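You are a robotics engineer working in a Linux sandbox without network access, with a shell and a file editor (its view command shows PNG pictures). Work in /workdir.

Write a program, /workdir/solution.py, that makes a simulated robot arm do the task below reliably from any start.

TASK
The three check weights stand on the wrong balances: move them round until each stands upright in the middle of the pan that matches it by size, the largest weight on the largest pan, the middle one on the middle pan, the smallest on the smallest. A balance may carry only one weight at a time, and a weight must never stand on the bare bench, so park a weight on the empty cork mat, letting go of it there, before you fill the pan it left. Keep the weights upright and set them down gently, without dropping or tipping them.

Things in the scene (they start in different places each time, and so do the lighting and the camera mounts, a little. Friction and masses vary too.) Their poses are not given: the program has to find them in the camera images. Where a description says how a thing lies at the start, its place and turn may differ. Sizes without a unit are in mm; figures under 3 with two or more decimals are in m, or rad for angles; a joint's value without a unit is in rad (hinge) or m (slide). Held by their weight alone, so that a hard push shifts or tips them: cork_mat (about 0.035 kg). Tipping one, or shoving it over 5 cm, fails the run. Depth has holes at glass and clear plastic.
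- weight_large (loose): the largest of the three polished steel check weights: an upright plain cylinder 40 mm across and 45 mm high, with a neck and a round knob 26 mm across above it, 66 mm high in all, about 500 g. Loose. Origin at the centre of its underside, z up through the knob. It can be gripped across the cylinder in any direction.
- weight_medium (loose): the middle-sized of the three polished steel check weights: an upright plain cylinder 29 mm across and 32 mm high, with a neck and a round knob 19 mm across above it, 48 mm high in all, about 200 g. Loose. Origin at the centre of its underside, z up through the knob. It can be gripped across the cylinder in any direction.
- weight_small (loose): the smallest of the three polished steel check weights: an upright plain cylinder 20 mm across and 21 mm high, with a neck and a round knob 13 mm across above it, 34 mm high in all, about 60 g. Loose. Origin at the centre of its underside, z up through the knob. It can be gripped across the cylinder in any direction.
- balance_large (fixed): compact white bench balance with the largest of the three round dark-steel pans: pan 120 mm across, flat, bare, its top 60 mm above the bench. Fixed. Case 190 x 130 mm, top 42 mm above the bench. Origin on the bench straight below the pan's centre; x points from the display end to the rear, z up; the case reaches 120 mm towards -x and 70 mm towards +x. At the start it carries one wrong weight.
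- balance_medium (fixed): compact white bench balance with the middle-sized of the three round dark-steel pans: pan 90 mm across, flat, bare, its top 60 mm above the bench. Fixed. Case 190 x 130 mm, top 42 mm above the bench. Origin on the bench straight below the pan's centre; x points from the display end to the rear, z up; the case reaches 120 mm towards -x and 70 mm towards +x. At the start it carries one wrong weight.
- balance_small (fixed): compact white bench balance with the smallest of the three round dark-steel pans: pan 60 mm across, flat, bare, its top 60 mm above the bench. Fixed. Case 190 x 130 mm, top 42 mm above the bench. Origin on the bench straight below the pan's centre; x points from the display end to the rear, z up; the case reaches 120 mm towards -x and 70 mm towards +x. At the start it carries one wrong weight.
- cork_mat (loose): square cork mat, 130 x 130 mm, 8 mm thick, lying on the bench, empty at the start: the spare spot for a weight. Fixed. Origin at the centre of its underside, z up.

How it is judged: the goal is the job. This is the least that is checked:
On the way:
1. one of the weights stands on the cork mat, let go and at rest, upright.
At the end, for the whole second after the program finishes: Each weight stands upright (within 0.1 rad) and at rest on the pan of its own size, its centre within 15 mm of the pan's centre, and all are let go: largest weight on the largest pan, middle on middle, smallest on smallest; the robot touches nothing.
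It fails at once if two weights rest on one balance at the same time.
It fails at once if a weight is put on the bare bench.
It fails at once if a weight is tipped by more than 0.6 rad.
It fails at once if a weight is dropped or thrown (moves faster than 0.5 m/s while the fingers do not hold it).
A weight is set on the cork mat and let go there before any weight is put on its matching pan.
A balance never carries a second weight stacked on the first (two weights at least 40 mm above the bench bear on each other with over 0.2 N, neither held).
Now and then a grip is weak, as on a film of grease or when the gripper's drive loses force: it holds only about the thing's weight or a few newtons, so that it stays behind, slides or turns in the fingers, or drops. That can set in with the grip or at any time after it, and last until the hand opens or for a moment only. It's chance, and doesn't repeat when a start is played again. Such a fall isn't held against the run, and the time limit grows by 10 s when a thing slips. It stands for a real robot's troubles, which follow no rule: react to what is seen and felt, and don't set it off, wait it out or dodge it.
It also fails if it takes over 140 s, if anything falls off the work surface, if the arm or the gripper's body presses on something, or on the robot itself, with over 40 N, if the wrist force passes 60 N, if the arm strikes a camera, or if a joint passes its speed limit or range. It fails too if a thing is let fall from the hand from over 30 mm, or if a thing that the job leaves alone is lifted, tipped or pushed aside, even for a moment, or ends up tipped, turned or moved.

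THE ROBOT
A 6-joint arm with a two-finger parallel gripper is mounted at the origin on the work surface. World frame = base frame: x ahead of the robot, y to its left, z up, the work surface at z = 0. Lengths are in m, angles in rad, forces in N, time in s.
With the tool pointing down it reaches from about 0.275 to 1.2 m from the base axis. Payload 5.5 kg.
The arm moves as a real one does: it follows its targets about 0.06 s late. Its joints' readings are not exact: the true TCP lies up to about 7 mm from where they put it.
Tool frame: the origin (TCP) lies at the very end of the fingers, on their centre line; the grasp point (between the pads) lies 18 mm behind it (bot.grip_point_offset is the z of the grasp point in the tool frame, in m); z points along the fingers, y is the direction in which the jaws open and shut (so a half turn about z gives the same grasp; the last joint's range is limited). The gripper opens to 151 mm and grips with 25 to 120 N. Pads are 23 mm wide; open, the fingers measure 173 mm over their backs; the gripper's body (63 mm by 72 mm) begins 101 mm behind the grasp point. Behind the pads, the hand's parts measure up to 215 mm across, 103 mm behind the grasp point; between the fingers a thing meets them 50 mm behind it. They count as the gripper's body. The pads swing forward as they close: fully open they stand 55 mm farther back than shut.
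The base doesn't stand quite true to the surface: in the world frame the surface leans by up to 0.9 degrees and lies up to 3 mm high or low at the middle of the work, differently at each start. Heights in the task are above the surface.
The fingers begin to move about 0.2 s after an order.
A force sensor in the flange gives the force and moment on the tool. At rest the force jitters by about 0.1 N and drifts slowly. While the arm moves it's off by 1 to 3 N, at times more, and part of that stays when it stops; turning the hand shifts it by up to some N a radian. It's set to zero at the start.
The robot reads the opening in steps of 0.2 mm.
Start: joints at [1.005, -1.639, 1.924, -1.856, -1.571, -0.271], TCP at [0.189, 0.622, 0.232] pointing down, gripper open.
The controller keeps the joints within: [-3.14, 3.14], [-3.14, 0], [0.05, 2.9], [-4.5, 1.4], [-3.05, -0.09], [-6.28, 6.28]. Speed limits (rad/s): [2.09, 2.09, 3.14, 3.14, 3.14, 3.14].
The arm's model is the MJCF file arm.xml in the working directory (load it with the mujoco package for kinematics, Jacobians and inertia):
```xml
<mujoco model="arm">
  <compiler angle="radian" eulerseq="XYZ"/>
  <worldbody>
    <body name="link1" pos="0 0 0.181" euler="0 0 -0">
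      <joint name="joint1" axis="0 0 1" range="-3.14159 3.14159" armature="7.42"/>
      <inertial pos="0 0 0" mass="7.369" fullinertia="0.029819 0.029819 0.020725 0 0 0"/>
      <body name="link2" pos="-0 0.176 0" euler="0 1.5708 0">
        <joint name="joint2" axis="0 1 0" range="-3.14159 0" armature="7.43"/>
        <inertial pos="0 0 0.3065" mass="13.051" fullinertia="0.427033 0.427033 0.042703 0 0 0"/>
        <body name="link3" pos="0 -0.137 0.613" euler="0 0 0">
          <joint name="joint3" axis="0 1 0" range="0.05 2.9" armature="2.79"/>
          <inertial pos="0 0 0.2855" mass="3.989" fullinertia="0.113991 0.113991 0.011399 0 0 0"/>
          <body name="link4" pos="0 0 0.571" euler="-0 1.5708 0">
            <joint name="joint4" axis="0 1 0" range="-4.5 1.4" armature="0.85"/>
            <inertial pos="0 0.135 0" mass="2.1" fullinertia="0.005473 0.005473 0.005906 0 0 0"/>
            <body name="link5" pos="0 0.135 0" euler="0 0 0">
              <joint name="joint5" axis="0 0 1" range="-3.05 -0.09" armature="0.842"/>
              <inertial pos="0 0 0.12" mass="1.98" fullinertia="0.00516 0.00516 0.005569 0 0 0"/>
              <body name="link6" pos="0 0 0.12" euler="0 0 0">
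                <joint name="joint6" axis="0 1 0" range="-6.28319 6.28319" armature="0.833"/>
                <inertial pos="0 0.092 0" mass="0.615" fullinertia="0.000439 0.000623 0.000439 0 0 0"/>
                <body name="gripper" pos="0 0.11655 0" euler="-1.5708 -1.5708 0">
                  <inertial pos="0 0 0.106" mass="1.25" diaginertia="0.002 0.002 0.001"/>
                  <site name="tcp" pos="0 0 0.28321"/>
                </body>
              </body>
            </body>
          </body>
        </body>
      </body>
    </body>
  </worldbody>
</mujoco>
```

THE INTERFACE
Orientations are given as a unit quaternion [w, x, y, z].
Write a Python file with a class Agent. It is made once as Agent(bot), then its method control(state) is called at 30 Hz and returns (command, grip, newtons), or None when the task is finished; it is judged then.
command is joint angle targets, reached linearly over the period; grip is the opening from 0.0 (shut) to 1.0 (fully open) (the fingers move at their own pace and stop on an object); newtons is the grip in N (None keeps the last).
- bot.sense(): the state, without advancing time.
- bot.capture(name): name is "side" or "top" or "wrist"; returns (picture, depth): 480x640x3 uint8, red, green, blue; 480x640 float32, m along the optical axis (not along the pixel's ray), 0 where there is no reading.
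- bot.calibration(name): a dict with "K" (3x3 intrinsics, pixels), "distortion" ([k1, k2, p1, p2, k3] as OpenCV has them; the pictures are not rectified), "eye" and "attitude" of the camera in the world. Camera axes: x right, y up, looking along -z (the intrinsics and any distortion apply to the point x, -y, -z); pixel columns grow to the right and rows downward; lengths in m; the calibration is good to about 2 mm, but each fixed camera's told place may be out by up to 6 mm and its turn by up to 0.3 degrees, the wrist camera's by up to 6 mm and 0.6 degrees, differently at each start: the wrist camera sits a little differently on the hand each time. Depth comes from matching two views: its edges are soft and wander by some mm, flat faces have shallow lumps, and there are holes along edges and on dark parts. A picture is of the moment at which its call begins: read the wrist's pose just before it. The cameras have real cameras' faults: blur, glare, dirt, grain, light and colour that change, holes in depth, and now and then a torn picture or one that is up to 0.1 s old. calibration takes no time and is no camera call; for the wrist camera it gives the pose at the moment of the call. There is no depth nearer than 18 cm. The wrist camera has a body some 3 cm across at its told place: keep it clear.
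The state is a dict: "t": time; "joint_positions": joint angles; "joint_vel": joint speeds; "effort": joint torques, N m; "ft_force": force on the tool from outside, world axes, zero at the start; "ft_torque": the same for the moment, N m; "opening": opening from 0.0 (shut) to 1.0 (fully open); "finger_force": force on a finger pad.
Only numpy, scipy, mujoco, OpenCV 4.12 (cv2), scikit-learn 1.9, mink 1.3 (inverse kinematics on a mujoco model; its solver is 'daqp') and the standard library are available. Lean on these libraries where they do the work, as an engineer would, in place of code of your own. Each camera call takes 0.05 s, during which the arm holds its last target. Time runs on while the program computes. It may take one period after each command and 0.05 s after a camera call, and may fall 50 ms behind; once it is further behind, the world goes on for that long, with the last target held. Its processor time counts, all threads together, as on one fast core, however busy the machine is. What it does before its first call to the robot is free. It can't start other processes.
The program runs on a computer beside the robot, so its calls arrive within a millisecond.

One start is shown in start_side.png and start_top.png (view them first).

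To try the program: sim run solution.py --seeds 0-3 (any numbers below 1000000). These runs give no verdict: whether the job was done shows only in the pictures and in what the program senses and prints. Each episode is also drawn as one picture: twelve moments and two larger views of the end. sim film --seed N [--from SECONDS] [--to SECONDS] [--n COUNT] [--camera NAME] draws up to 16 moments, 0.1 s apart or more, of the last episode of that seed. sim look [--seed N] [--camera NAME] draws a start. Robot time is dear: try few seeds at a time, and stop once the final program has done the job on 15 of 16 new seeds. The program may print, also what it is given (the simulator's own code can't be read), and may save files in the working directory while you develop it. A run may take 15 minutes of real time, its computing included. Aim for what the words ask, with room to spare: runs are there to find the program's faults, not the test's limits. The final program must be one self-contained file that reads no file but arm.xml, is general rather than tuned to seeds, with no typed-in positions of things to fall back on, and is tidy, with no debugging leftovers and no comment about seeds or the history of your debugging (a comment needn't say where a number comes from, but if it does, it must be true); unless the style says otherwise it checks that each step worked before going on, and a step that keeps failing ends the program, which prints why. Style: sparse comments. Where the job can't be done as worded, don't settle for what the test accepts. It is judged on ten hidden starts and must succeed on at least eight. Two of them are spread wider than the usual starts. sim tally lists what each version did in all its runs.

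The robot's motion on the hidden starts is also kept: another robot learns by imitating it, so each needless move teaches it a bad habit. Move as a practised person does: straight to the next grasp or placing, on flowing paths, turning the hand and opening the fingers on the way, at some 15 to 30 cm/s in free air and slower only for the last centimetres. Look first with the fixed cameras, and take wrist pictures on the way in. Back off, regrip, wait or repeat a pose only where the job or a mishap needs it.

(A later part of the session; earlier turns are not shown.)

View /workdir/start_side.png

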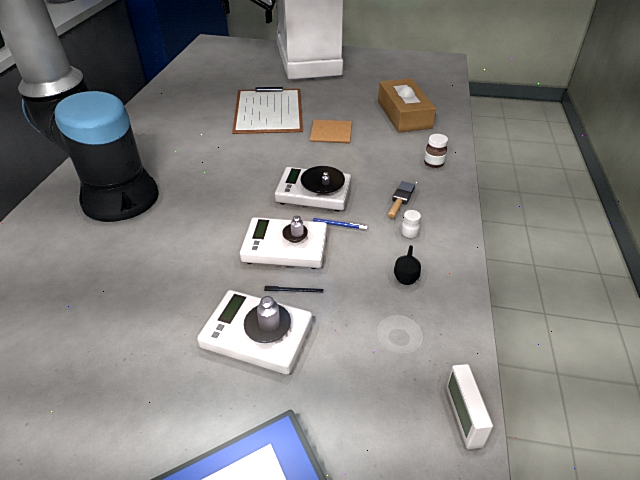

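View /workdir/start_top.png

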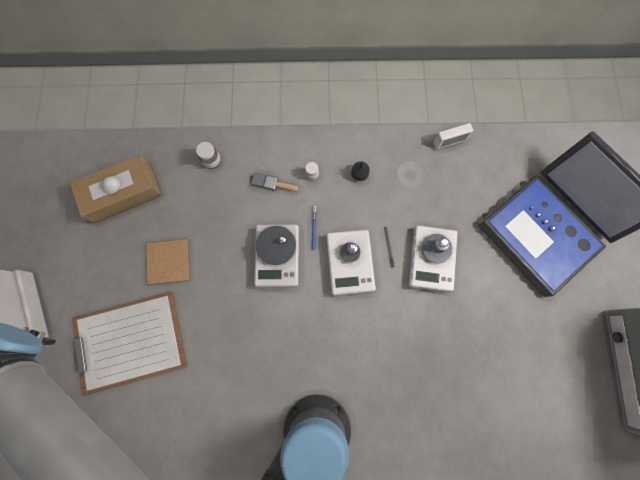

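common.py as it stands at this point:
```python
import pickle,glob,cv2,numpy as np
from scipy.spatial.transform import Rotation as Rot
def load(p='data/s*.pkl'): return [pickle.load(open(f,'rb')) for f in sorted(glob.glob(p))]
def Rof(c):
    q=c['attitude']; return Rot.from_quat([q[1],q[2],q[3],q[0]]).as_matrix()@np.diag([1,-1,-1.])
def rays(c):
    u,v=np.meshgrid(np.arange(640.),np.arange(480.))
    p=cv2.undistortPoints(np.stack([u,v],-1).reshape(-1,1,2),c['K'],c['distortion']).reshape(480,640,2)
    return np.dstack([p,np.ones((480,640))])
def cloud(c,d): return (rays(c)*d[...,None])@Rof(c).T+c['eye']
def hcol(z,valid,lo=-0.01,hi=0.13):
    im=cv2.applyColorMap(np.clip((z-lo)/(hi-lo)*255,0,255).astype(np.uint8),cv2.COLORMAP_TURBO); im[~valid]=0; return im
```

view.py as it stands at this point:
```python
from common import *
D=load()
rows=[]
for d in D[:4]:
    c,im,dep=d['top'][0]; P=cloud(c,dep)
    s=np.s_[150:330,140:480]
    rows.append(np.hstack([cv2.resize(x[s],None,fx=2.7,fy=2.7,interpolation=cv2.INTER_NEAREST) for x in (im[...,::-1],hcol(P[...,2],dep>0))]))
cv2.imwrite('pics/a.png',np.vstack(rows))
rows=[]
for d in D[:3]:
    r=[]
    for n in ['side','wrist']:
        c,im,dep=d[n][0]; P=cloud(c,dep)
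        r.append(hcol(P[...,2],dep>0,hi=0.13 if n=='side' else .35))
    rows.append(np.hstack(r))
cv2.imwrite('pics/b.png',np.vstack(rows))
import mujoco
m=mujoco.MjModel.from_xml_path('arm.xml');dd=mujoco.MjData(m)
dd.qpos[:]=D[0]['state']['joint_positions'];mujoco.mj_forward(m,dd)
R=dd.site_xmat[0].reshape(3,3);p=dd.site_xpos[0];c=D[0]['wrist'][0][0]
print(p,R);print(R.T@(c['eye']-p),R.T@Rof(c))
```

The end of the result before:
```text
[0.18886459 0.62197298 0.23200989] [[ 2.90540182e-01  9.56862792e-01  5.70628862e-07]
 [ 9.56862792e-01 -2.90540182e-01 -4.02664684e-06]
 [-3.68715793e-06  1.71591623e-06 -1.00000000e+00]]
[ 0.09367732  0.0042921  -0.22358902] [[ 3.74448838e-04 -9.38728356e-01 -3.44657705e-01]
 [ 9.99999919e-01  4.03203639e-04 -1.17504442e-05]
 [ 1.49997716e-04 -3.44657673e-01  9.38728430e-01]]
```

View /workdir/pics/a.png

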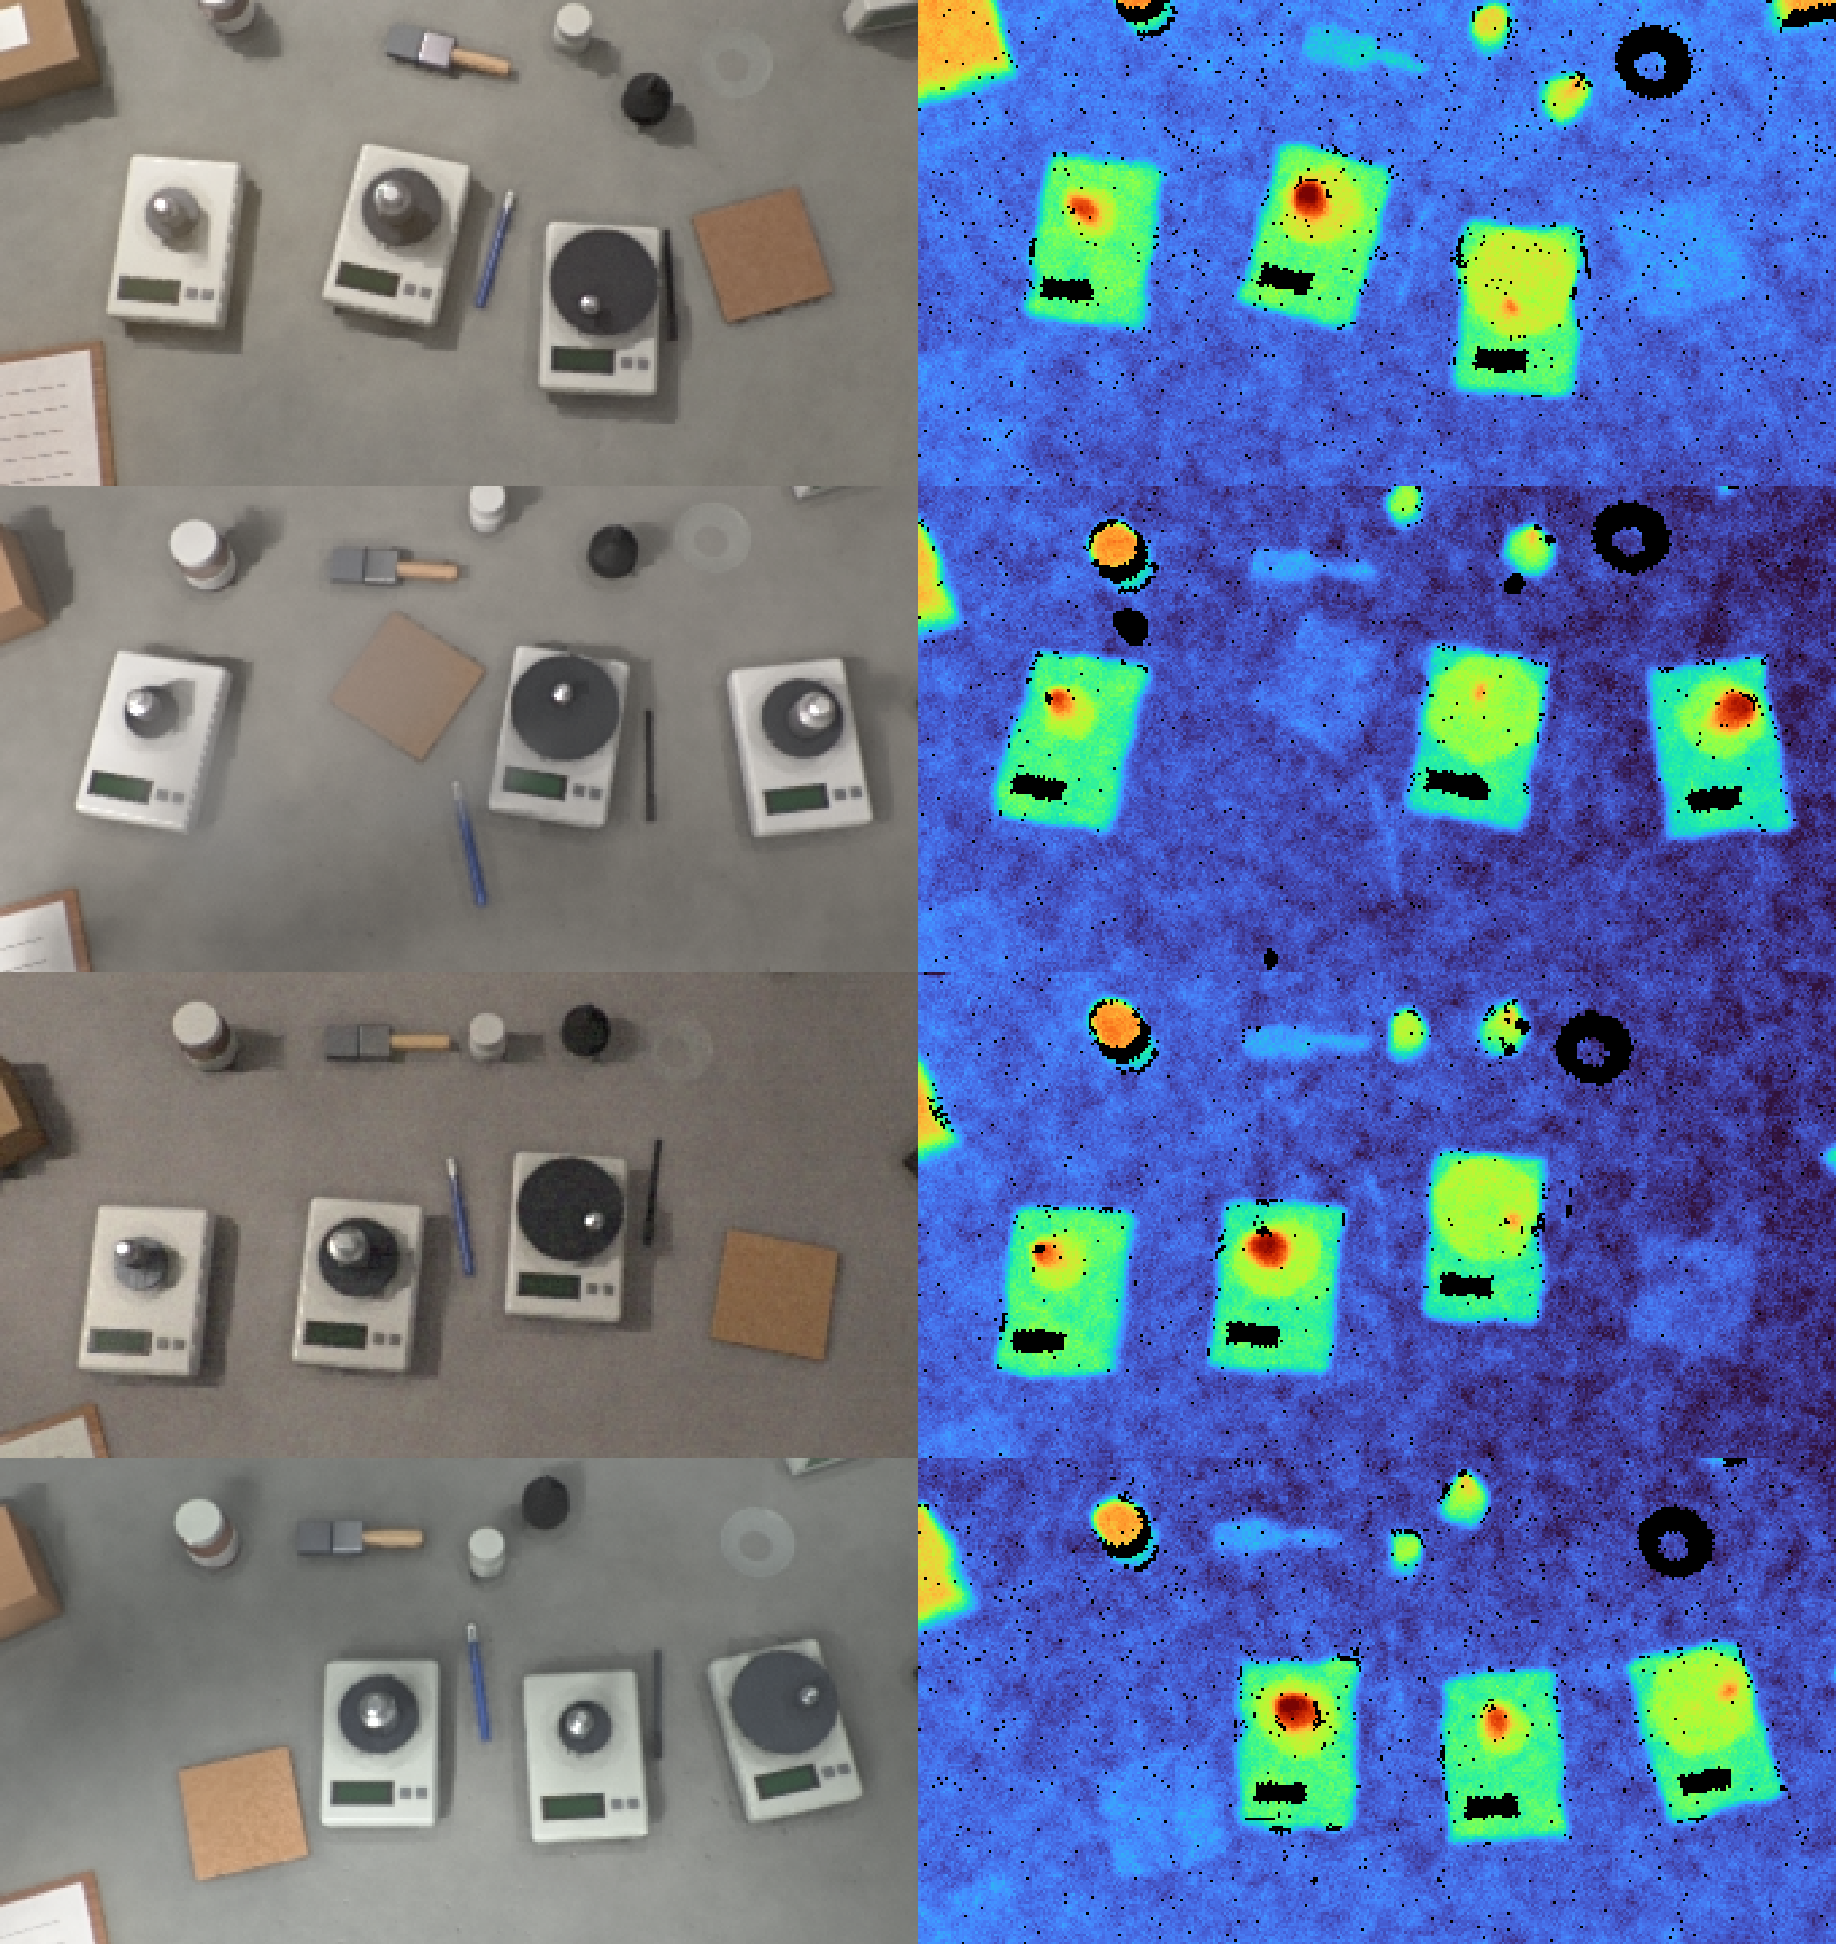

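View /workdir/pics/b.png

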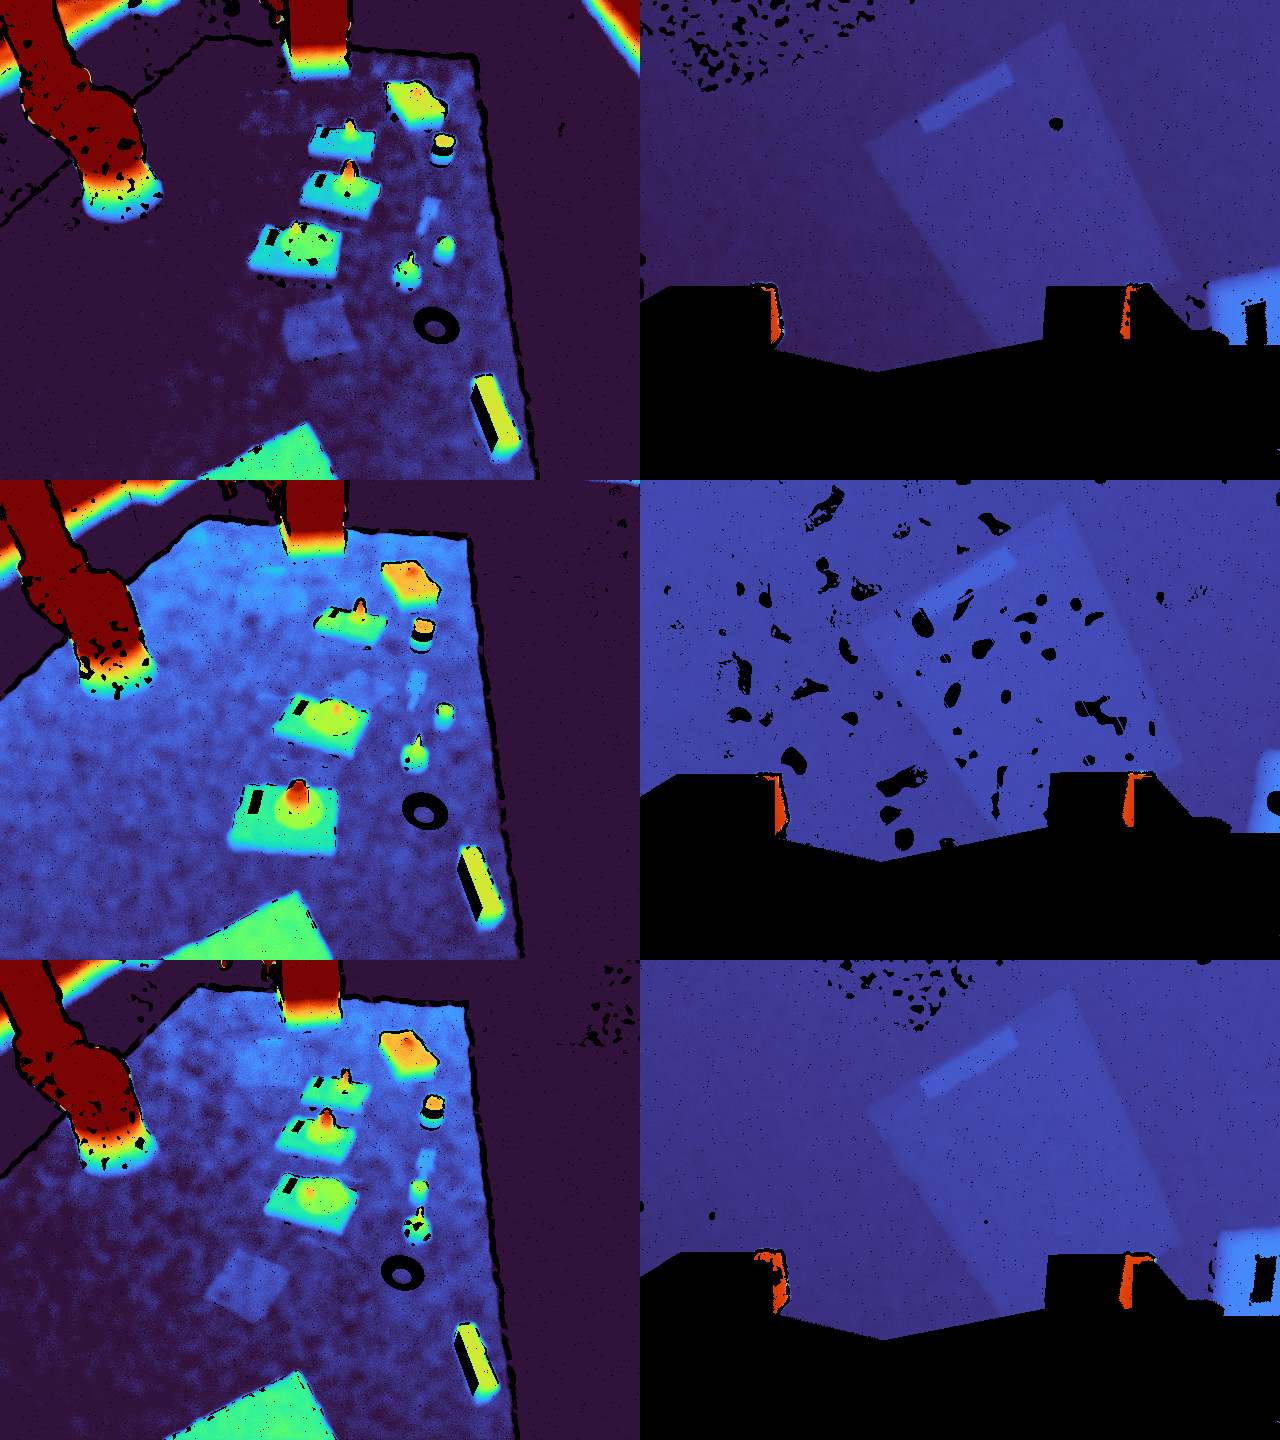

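```bash
cd /workdir; cat > view.py <<'E'
from common import *
D=load()
for d in D:
    for n in ['top','side']:
        Z=[cloud(c,dep)[...,2] for c,im,dep in d[n]]
        P=cloud(d[n][0][0],d[n][0][2]); 
        m=np.all([x[2]>0 for x in d[n]],0)&(abs(P[...,2])<.025)&(P[...,0]>.2)&(P[...,0]<.8)&(abs(P[...,1])<.5)
        A=np.c_[P[m][:,0]-.55,P[m][:,1],np.ones(m.sum())];z=P[m][:,2]
        k=np.ones(len(z),bool)
        for i in range(5):
            w=np.linalg.lstsq(A[k],z[k],rcond=None)[0];k=abs(z-A@w)<.005
        print(n,np.round(w*1000,1),'res',np.std((z-A@w)[k]).round(4),'diff',np.std((Z[0]-Z[1])[m]).round(4),np.std((Z[0]-Z[2])[m]).round(4),[x[1].mean().round() for x in d[n]])
rows=[]
for d in D:
    c,im,dep=d['wrist'][0]
    g=(255*(im/255.)**.5).astype(np.uint8)[...,::-1]
    h=hcol(dep,dep>0,.17,.22)
    rows.append(np.hstack([cv2.resize(x[s],None,fx=3.5,fy=3.5,interpolation=cv2.INTER_NEAREST) for s in (np.s_[265:355,60:170],np.s_[265:355,455:565]) for x in (g,h)]))
cv2.imwrite('pics/a.png',np.vstack(rows))
E
python view.py
```

View /workdir/pics/a.png

```text
top [13.9  2.1  8.2] res 0.0025 diff 0.0043 0.0042 [np.float64(121.0), np.float64(123.0), np.float64(118.0)]
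side [15.5  0.1 -8.7] res 0.0021 diff 0.0027 0.0027 [np.float64(91.0), np.float64(98.0), np.float64(99.0)]
top [-1.9 10.2  0.7] res 0.0025 diff 0.0042 0.0043 [np.float64(128.0), np.float64(128.0), np.float64(128.0)]
side [-4.2 11.7  2.9] res 0.0021 diff 0.0027 0.0027 [np.float64(137.0), np.float64(140.0), np.float64(140.0)]
top [ 4.4 12.1  1.7] res 0.0025 diff 0.0043 0.0043 [np.float64(104.0), np.float64(105.0), np.float64(106.0)]
side [ 7.3 12.5 -1.2] res 0.0022 diff 0.0028 0.0028 [np.float64(138.0), np.float64(135.0), np.float64(138.0)]
top [-14.1   5.1   4.8] res 0.0025 diff 0.0043 0.0043 [np.float64(130.0), np.float64(137.0), np.float64(137.0)]
side [-15.5  -1.3  -4.5] res 0.0021 diff 0.0028 0.0028 [np.float64(148.0), np.float64(147.0), np.float64(147.0)]
top [-0.4 14.4 -2.3] res 0.0025 diff 0.0042 0.0042 [np.float64(148.0), np.float64(148.0), np.float64(144.0)]
side [ 1.3 16.3 -2.4] res 0.0022 diff 0.0029 0.0028 [np.float64(203.0), np.float64(209.0), np.float64(209.0)]
top [-10.3  -2.1   3.7] res 0.0025 diff 0.0044 0.0044 [np.float64(114.0), np.float64(113.0), np.float64(116.0)]
side [-11.2   1.3   1.2] res 0.0022 diff 0.0029 0.003 [np.float64(77.0), np.float64(82.0), np.float64(82.0)]
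```

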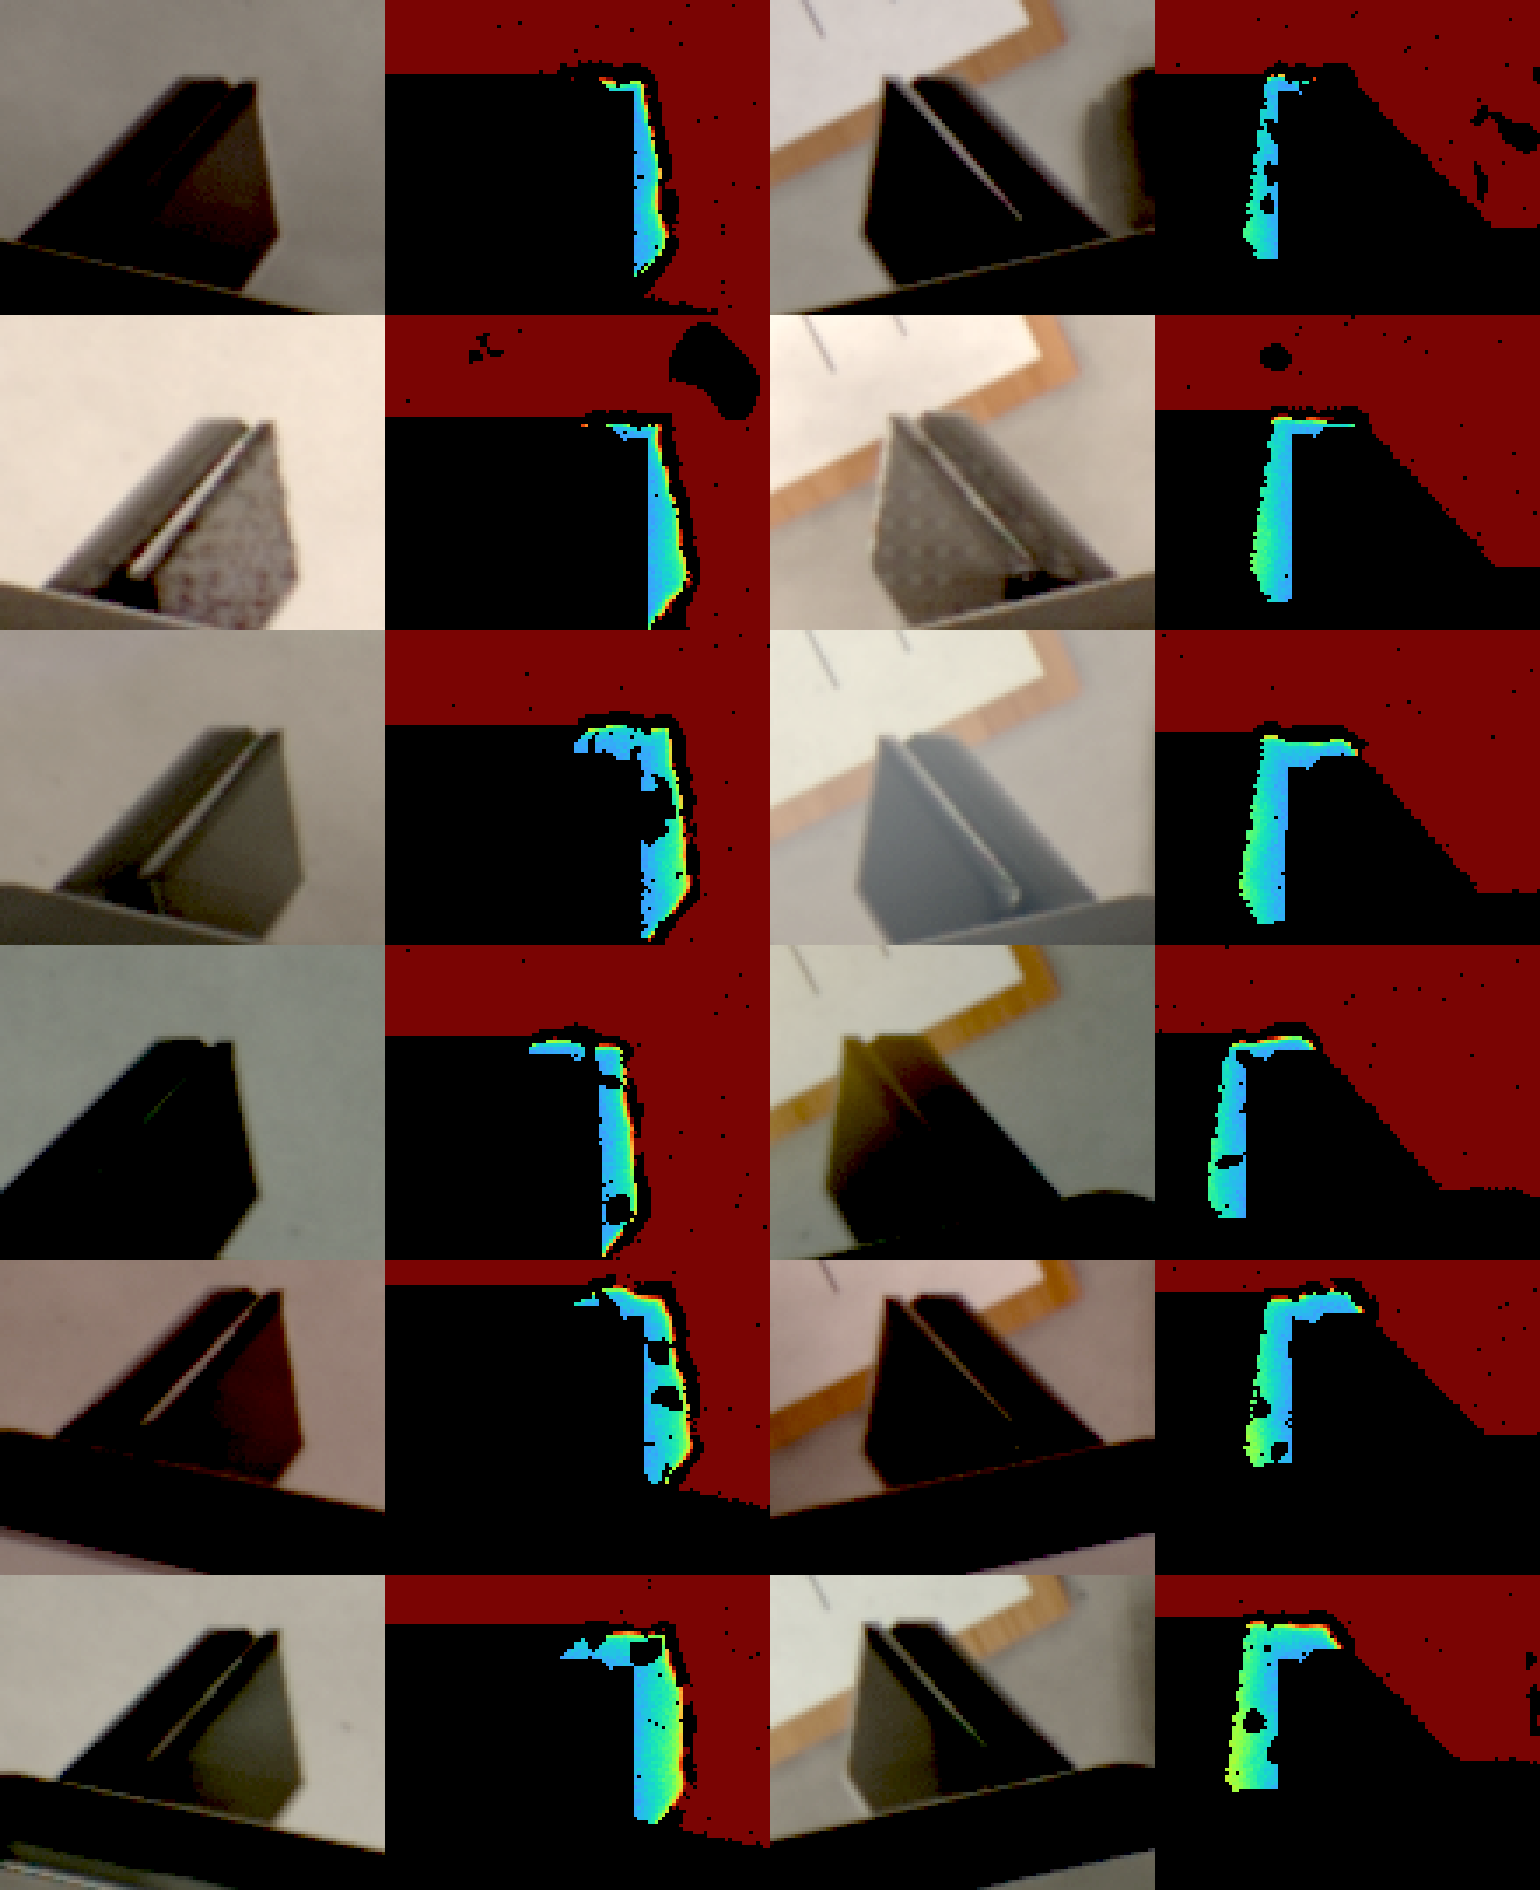

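```bash
cd /workdir; mkdir -p src; cat > src/a_head.py <<'E'
"""Move three check weights onto their matching balances, with the cork mat as the spare spot."""
from collections import deque
from dataclasses import dataclass
from itertools import permutations

import cv2
import mink
import mujoco
import numpy as np
from scipy import ndimage
from scipy.optimize import least_squares
from scipy.spatial.transform import Rotation

cv2.setNumThreads(1)

DT = 1 / 30
UP = np.array([0.0, 0.0, 1.0])

SIZES = ("large", "medium", "small")
PAN_RADIUS = {"large": 0.060, "medium": 0.045, "small": 0.030}
PAN_TOP, CASE_TOP, CASE_SIZE, PAN_SHIFT = 0.060, 0.042, (0.190, 0.130), 0.025
MAT_SIDE, MAT_TOP = 0.130, 0.008
# cylinder radius, cylinder height, knob radius, full height
SHAPE = {"large": (0.020, 0.045, 0.013, 0.066),
         "medium": (0.0145, 0.032, 0.0095, 0.048),
         "small": (0.010, 0.021, 0.0065, 0.034)}

MAX_GAP, PAD_WIDTH, FINGER_LINK = 0.151, 0.023, 0.0795


class Failure(Exception):
    pass


def pad_setback(gap):
    """How far behind the TCP the finger ends stand at this opening."""
    return FINGER_LINK - np.sqrt(FINGER_LINK ** 2 - (gap / 2) ** 2)


def flat_distance(a, b):
    return np.linalg.norm(np.asarray(a)[..., :2] - np.asarray(b)[..., :2], axis=-1)


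class Camera:
    """Pinhole model with distortion; poses are (rotation, eye) with OpenCV's camera axes."""

    def __init__(self, calibration):
        self.K, self.distortion = calibration["K"], calibration["distortion"]
        x, y = cv2.initInverseRectificationMap(self.K, self.distortion, np.eye(3), np.eye(3),
                                               (640, 480), cv2.CV_32FC1)
        self.rays = np.dstack([x, y, np.ones_like(x)])
        self.pose = self.pose_of(calibration)

    @staticmethod
    def pose_of(calibration):
        rotation = Rotation.from_quat(np.roll(calibration["attitude"], -1)).as_matrix()
        return rotation * [1, -1, -1], np.asarray(calibration["eye"])

    def project(self, points, pose=None):
        rotation, eye = pose or self.pose
        local = (points - eye) @ rotation
        x, y = local[..., 0] / local[..., 2], local[..., 1] / local[..., 2]
        k1, k2, p1, p2, k3 = self.distortion
        r2 = np.minimum(x * x + y * y, 1.3)
        radial = 1 + r2 * (k1 + r2 * (k2 + r2 * k3))
        u = x * radial + 2 * p1 * x * y + p2 * (r2 + 2 * x * x)
        v = y * radial + 2 * p2 * x * y + p1 * (r2 + 2 * y * y)
        return np.stack([u * self.K[0, 0] + self.K[0, 2], v * self.K[1, 1] + self.K[1, 2]], -1)

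    def cloud(self, depth, pose=None, window=np.s_[:, :]):
        """World point of every pixel, NaN where there is no reading."""
        rotation, eye = pose or self.pose
        depth = np.where(depth[window] > 0, depth[window], np.nan)
        return (self.rays[window] * depth[..., None]) @ rotation.T + eye


def sample(image, pixels, border=np.nan):
    return cv2.remap(image.astype(np.float32, copy=False), pixels.astype(np.float32), None,
                     cv2.INTER_LINEAR, borderMode=cv2.BORDER_CONSTANT, borderValue=(border,) * 3)


def merge_depths(depths):
    """Per-pixel median of the valid readings."""
    stack = np.array(depths)
    count = (stack > 0).sum(0)[None]
    stack = -np.sort(-stack, axis=0)
    low, high = np.maximum(count - 1, 0) // 2, count // 2
    return (np.take_along_axis(stack, low, 0) + np.take_along_axis(stack, high, 0))[0] / 2


def square_grid(centre, half, step, z):
    ticks = np.arange(-half, half + step / 2, step)
    x, y = np.meshgrid(centre[0] + ticks, centre[1] + ticks, indexing="ij")
    return np.dstack([x, y, np.full_like(x, z)])

E
cat > src/b_survey.py <<'E'

@dataclass(eq=False)
class Spot:
    """A pan or the mat; centre is the middle of its top face."""
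    name: str
    centre: np.ndarray
    radius: float


@dataclass(eq=False)
class Weight:
    """base is the centre of its underside."""
    name: str
    base: np.ndarray
    spot: Spot = None


class Overview:
    """The bench as the top camera sees it."""

    def __init__(self, camera, frames):
        self.camera = camera
        self.picture = np.median([f[0] for f in frames], axis=0).astype(np.float32)
        self.points = camera.cloud(merge_depths([f[1] for f in frames]))
        self.plane = self.fit_bench()
        self.height = (self.points[..., 2] - self.bench(self.points)).astype(np.float32)

    def fit_bench(self):
        p = self.points[::5, ::5].reshape(-1, 3)
        p = p[(np.abs(p[:, 2]) < 0.035) & (np.linalg.norm(p[:, :2], axis=1) < 0.9)]
        if len(p) < 500:
            raise Failure("the bench is not in view")
        design, keep = np.c_[p[:, :2], np.ones(len(p))], np.ones(len(p), bool)
        for band in (0.012, 0.008, 0.005, 0.004, 0.004):
            plane = np.linalg.lstsq(design[keep], p[keep, 2], rcond=None)[0]
            keep = np.abs(design @ plane - p[:, 2]) < band
        return plane

    def bench(self, points):
        return points[..., :2] @ self.plane[:2] + self.plane[2]

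    def level(self, centre, half, step, height):
        """A grid at a height above the bench, and the pixels that show it."""
        grid = square_grid(centre, half, step, height)
        grid[..., 2] += self.bench(grid)
        return grid, self.camera.project(grid)

    def find_cases(self):
        """Centre and long direction of the three best case-sized plateaus."""
        step = 0.005
        grid, pixels = self.level((0.4, 0.0), 0.8, step, CASE_TOP)
        height = sample(self.height, pixels)
        raised = np.where(np.isnan(height), 0.5, (height > 0.025) & (height < 0.075)).astype(np.float32)
        offsets = square_grid((0, 0), 0.14, step, 0)[..., :2]
        turns = np.arange(0, np.pi, np.pi / 24)
        scores = []
        for turn in turns:
            c, s = np.cos(turn), np.sin(turn)
            outside = (np.abs(offsets @ [[c, -s], [s, c]]) - np.array(CASE_SIZE) / 2).max(-1)
            inner, rim = outside < 0, (outside > 0.003) & (outside < 0.025)
            scores.append(cv2.filter2D(raised, -1, inner / inner.sum() - rim / rim.sum()))
        best, which = np.max(scores, 0), np.argmax(scores, 0)
        cases = []
        for _ in SIZES:
            at = np.unravel_index(best.argmax(), best.shape)
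            if best[at] < 0.5:
                raise Failure("fewer than three balances are in view")
            turn = turns[which[at]]
            cases.append((grid[at], np.array([np.cos(turn), np.sin(turn), 0])))
            best[flat_distance(grid, grid[at]) < CASE_SIZE[1]] = 0
        return cases

    def find_pans(self):
        step, fits = 0.002, []
        for centre, along in self.find_cases():
            grid, pixels = self.level(centre, 0.11, step, PAN_TOP)
            rise = (sample(self.height, pixels) - CASE_TOP) / (PAN_TOP - CASE_TOP)
            vote = np.nan_to_num(2 * np.clip(rise, 0, 1) - 1)
            near = np.minimum(flat_distance(grid, centre + PAN_SHIFT * along),
                              flat_distance(grid, centre - PAN_SHIFT * along)) < 0.015
            fit = {}
            for name, radius in PAN_RADIUS.items():
                disc = flat_distance(square_grid((0, 0), 0.06, step, 0), (0, 0)) <= radius
                score = np.where(near, cv2.filter2D(vote, -1, disc.astype(np.float32)), -np.inf)
                at = np.unravel_index(score.argmax(), score.shape)
                fit[name] = score[at], Spot(f"{name} pan", grid[at].copy(), radius)
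            fits.append(fit)
        order = max(permutations(SIZES), key=lambda names: sum(f[n][0] for f, n in zip(fits, names)))
        return {name: fit[name][1] for fit, name in zip(fits, order)}

    def find_weights(self, pans):
        """Each pan carries a wrong weight; their heights tell which."""
        found = {}
        for name, pan in pans.items():
            on_pan = (flat_distance(self.points, pan.centre) < pan.radius) & (self.height < 0.15)
            rise = np.where(on_pan, self.height - PAN_TOP, 0)
            smooth = cv2.blur(rise, (3, 3))
            peak = np.unravel_index(smooth.argmax(), smooth.shape)
            if smooth[peak] < 0.007:
                raise Failure(f"no weight is seen on the {pan.name}")
            top = ndimage.label(smooth > 0.6 * smooth[peak])[0]
            xy = self.points[(top == top[peak]) & on_pan].mean(0)[:2]
            found[name] = smooth[peak], np.r_[xy, pan.centre[2]]
        wrong = [p for p in permutations(SIZES) if all(a != b for a, b in zip(p, SIZES))]
        order = max(wrong, key=lambda p: sum(found[pan][0] * SHAPE[w][3] for w, pan in zip(SIZES, p)))
        return {w: Weight(w, found[pan][1], pans[pan]) for w, pan in zip(SIZES, order)}

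    def find_mat(self):
        """The best mat-sized, low, orange square."""
        step = 0.004
        grid, pixels = self.level((0.4, 0.0), 0.8, step, MAT_TOP)
        colour, height = sample(self.picture, pixels), sample(self.height, pixels)
        warmth = (colour[..., 0] - colour[..., 2]) / (colour.sum(-1) + 30)
        warmth = np.nan_to_num(warmth - np.nanmedian(warmth[np.abs(height) < 0.004]))
        low = ~(np.abs(height - MAT_TOP) > 0.018)
        best, centre = 0.6, None
        for threshold in (0.04, 0.07, 0.11):
            mask = cv2.morphologyEx(((warmth > threshold) & low).astype(np.uint8), cv2.MORPH_OPEN,
                                    cv2.getStructuringElement(cv2.MORPH_ELLIPSE, (7, 7)))
            for contour in cv2.findContours(mask, cv2.RETR_EXTERNAL, cv2.CHAIN_APPROX_SIMPLE)[0]:
                (column, row), sides, _ = cv2.minAreaRect(contour)
                misfit = np.abs((np.array(sides) + 1) * step / MAT_SIDE - 1).sum()
                score = cv2.contourArea(contour) / max(np.prod(sides), 1) - misfit
                if score > best:
                    best, centre = score, grid[round(row), round(column)].copy()
        if centre is None:
            raise Failure("the cork mat is not in view")
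        return Spot("cork mat", centre, MAT_SIDE / 2)

E
cat > t_top.py <<'E'
from common import *
import time,sys
exec(open('src/a_head.py').read()+open('src/b_survey.py').read())
D=load(); ims=[]
for d in D:
    t=time.time();cam=Camera(d['top'][0][0]);t0=time.time()
    o=Overview(cam,[f[1:] for f in d['top']]);t1=time.time();p=o.find_pans();t2=time.time();w=o.find_weights(p);t3=time.time();m=o.find_mat();t4=time.time()
    print(np.diff([t,t0,t1,t2,t3,t4]).round(3),abs(cam.rays-rays(d['top'][0][0])).max(),[(k,v.spot.name) for k,v in w.items()],m.centre.round(3),[q.centre.round(3) for q in p.values()])
    im=cv2.resize(d['top'][0][1][...,::-1],None,fx=3,fy=3,interpolation=cv2.INTER_CUBIC)
    a=np.linspace(0,6.28,40);C=np.c_[np.cos(a),np.sin(a),0*a]
    def dr(P,c): cv2.polylines(im,[(cam.project(P)*3+1).round().astype(np.int32)],1,c)
    for s in list(p.values())+[m]: dr(s.centre+C*s.radius,(0,255,0))
    for k,v in w.items(): dr(v.base+C*SHAPE[k][2]+UP*(SHAPE[k][3]-.005),(0,0,255))
    ims.append(im[510:930,480:1440])
cv2.imwrite('pics/a.png',np.vstack([np.hstack(ims[i:i+2]) for i in (0,2,4)]))
m=mujoco.MjModel.from_xml_path('arm.xml');dd=mujoco.MjData(m)
dd.qpos[:]=D[0]['state']['joint_positions'];mujoco.mj_forward(m,dd)
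R=dd.site_xmat[0].reshape(3,3);p=dd.site_xpos[0];cam=Camera(D[0]['wrist'][0][0])
print(pad_setback(.151))
print(cam.project(np.array([[x,y,-.055] for y in (-.0755,.0755) for x in (.0115,-.0115)])@R.T+p))
E
python t_top.py
```

View /workdir/pics/a.png

```text
[0.071 0.066 0.221 0.033 0.018] 2.9802200263162604e-08 [('large', 'medium pan'), ('medium', 'small pan'), ('small', 'large pan')] [ 0.564 -0.308  0.016] [array([ 0.507, -0.123,  0.067]), array([0.542, 0.355, 0.069]), array([0.573, 0.103, 0.069])]
[0.051 0.058 0.204 0.03  0.012] 2.9802200263162604e-08 [('large', 'medium pan'), ('medium', 'small pan'), ('small', 'large pan')] [0.632 0.068 0.009] [array([ 0.584, -0.11 ,  0.059]), array([0.593, 0.346, 0.064]), array([ 0.57 , -0.369,  0.057])]
[0.053 0.065 0.208 0.03  0.013] 2.9802200263162604e-08 [('large', 'medium pan'), ('medium', 'small pan'), ('small', 'large pan')] [ 0.456 -0.34   0.006] [array([ 0.568, -0.111,  0.061]), array([0.552, 0.367, 0.066]), array([0.533, 0.124, 0.063])]
[0.051 0.053 0.213 0.031 0.014] 2.9802200263162604e-08 [('large', 'medium pan'), ('medium', 'small pan'), ('small', 'large pan')] [0.452 0.276 0.015] [array([ 0.546, -0.333,  0.063]), array([ 0.526, -0.112,  0.065]), array([0.549, 0.113, 0.065])]
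[0.052 0.058 0.216 0.031 0.013] 2.9802200263162604e-08 [('large', 'medium pan'), ('medium', 'small pan'), ('small', 'large pan')] [0.612 0.108 0.007] [array([0.543, 0.369, 0.063]), array([ 0.582, -0.353,  0.053]), array([ 0.506, -0.126,  0.056])]
[0.052 0.057 0.213 0.032 0.014] 2.9802200263162604e-08 [('large', 'medium pan'), ('medium', 'small pan'), ('small', 'large pan')] [ 0.66  -0.06   0.011] [array([ 0.589, -0.357,  0.064]), array([0.543, 0.367, 0.063]), array([0.586, 0.12 , 0.063])]
0.05460020080402252
[[136.06532125 283.07627628]
 [143.640483   328.72906618]
 [483.41711671 283.28013739]
 [476.58177685 328.97703313]]
```

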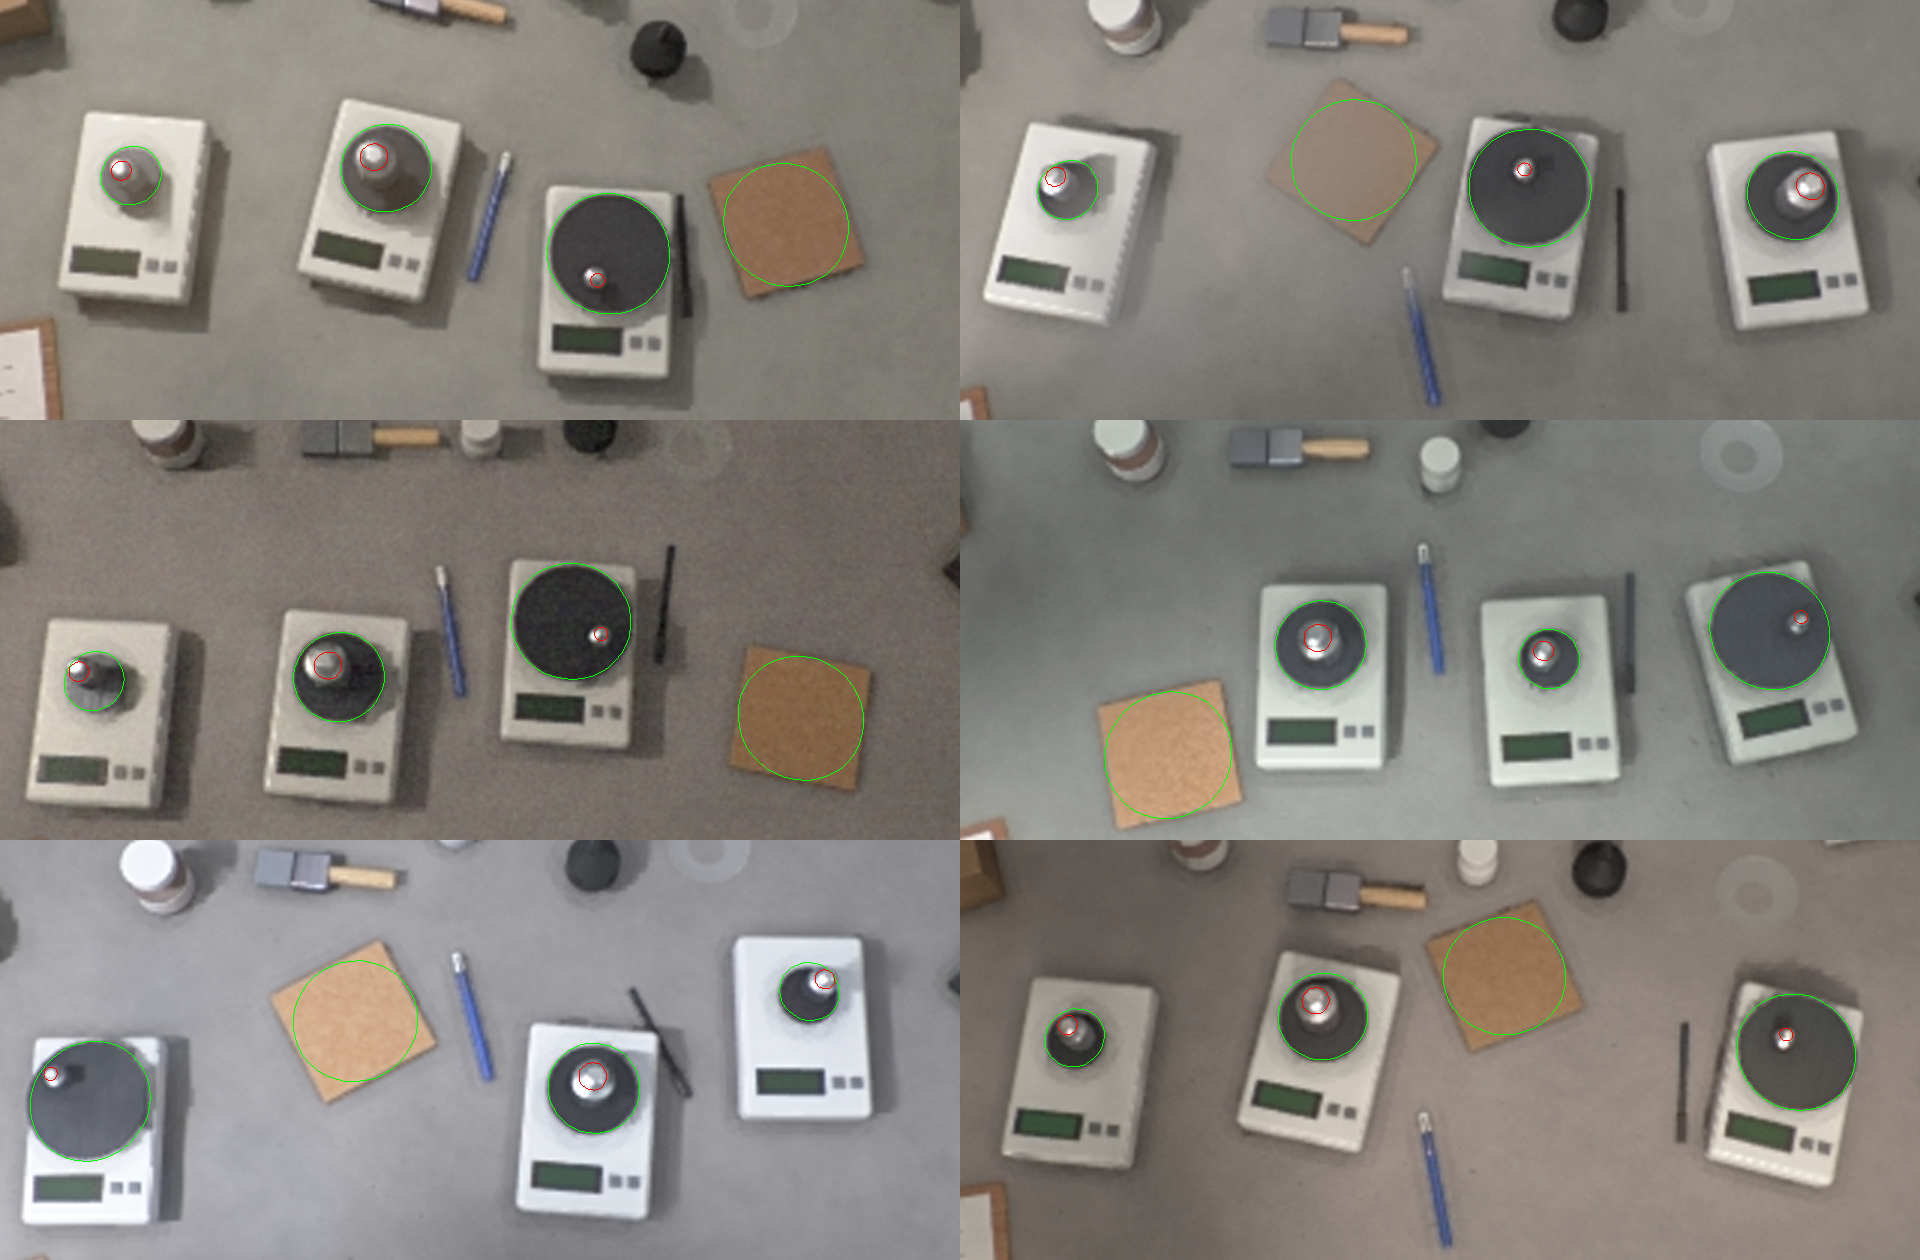

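```bash
cd /workdir; cat > src/c_mount.py <<'E'

def mount_error(camera, tool, gap, picture):
    """Where the fingertips appear minus where they are, in the tool frame; None if unclear."""
    position, rotation = tool
    grey = cv2.GaussianBlur(np.sqrt(picture.astype(np.float32).mean(-1) + 4), (0, 0), 0.8)
    slope = np.dstack([cv2.Sobel(grey, cv2.CV_32F, 1, 0), cv2.Sobel(grey, cv2.CV_32F, 0, 1)])
    shifts = square_grid((0, 0), 26, 0.5, 0)[..., :2]
    corners, scores = [], []
    for side in (-1, 1):
        near = np.array([PAD_WIDTH / 2, side * gap / 2, -pad_setback(gap)])
        far = near - [PAD_WIDTH, 0, 0]
        score = 0
        for a, b in ((near, far), (near, near + [0, side * 0.010, 0]), (far, far - 0.010 * UP)):
            edge = camera.project(np.linspace(a, b, 14)[1:-1] @ rotation.T + position)
            du, dv = (edge[-1] - edge[0]) / np.linalg.norm(edge[-1] - edge[0])
            across = slope @ np.float32([dv, -du])
            score = score + np.sqrt(np.abs(np.mean([sample(across, p + shifts, 0) for p in edge], 0)))
        corners.append(near)
        scores.append(score)
    together = scores[0] + ndimage.maximum_filter(scores[1], (73, 21))
    first = shifts[np.unravel_index(together.argmax(), together.shape)]
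    allowed = (np.abs(shifts - first) <= [18, 5]).all(-1)
    second = shifts[allowed][scores[1][allowed].argmax()]
    corners = np.array(corners)
    seen = camera.project(corners @ rotation.T + position) + [first, second]
    fit = least_squares(lambda e: (camera.project((corners + e) @ rotation.T + position) - seen).ravel(),
                        np.zeros(3), x_scale=0.001)
    return fit.x if np.abs(fit.x).max() < 0.012 else None

E
cat > t_mount.py <<'E'
from common import *
import time,sys
exec(open('src/a_head.py').read()+open('src/c_mount.py').read())
D=load(); ims=[]
m=mujoco.MjModel.from_xml_path('arm.xml');dd=mujoco.MjData(m)
for d in D:
    dd.qpos[:]=d['state']['joint_positions'];mujoco.mj_forward(m,dd)
    R=dd.site_xmat[0].reshape(3,3);p=dd.site_xpos[0];cam=Camera(d['wrist'][0][0])
    t=time.time()
    E=[mount_error(cam,(p,R),.151,f[1]) for f in d['wrist']]
    print([(e*1000).round(1) for e in E],time.time()-t)
    P=np.concatenate([cam.cloud(f[2])[(f[2]>0)&(f[2]<.2)] for f in d['wrist']]);P=(P-p)@R-E[0]
    print('   faces',[(np.median(P[P[:,1]*s>0],0)*1000).round(1) for s in(-1,1)])
E
python t_mount.py
```

```text
[array([ 0.6,  0. , -5.2]), array([ 0.6,  0. , -5.2]), array([ 0.6,  0. , -5.2])] 0.09080672264099121
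   faces [array([ -3.8, -75.5, -57.5]), array([ -2.1,  75.8, -56.4])]
[array([-3. ,  1.9, -4.8]), array([-3. ,  1.9, -4.8]), array([-3. ,  1.9, -4.8])] 0.0719614028930664
   faces [array([ -2.6, -75.6, -58.2]), array([  0.1,  75.6, -56.5])]
[array([-4.1,  1.1, -2.1]), array([-4.1,  1.1, -2.1]), array([-4.1,  1.1, -2.1])] 0.07431626319885254
   faces [array([  1.9, -75.4, -59.5]), array([  1.4,  75.5, -59.6])]
[array([-2.2, -3.7, -3.2]), array([-2. , -3.6, -3.7]), array([-2.2, -3.7, -3.2])] 0.07328295707702637
   faces [array([  0. , -75.8, -58.9]), array([  0.5,  75.2, -58.7])]
[array([4.2, 1.6, 0.4]), array([4.2, 1.6, 0.4]), array([4.2, 1.6, 0.4])] 0.07309913635253906
   faces [array([  0.4, -75.6, -59.2]), array([  2.6,  75.7, -58.5])]
[array([1.4, 0.4, 1.7]), array([1.4, 0.4, 1.7]), array([1.4, 0.4, 1.7])] 0.06807661056518555
   faces [array([  0.7, -75.8, -60.5]), array([  3.7,  75.8, -58. ])]
```

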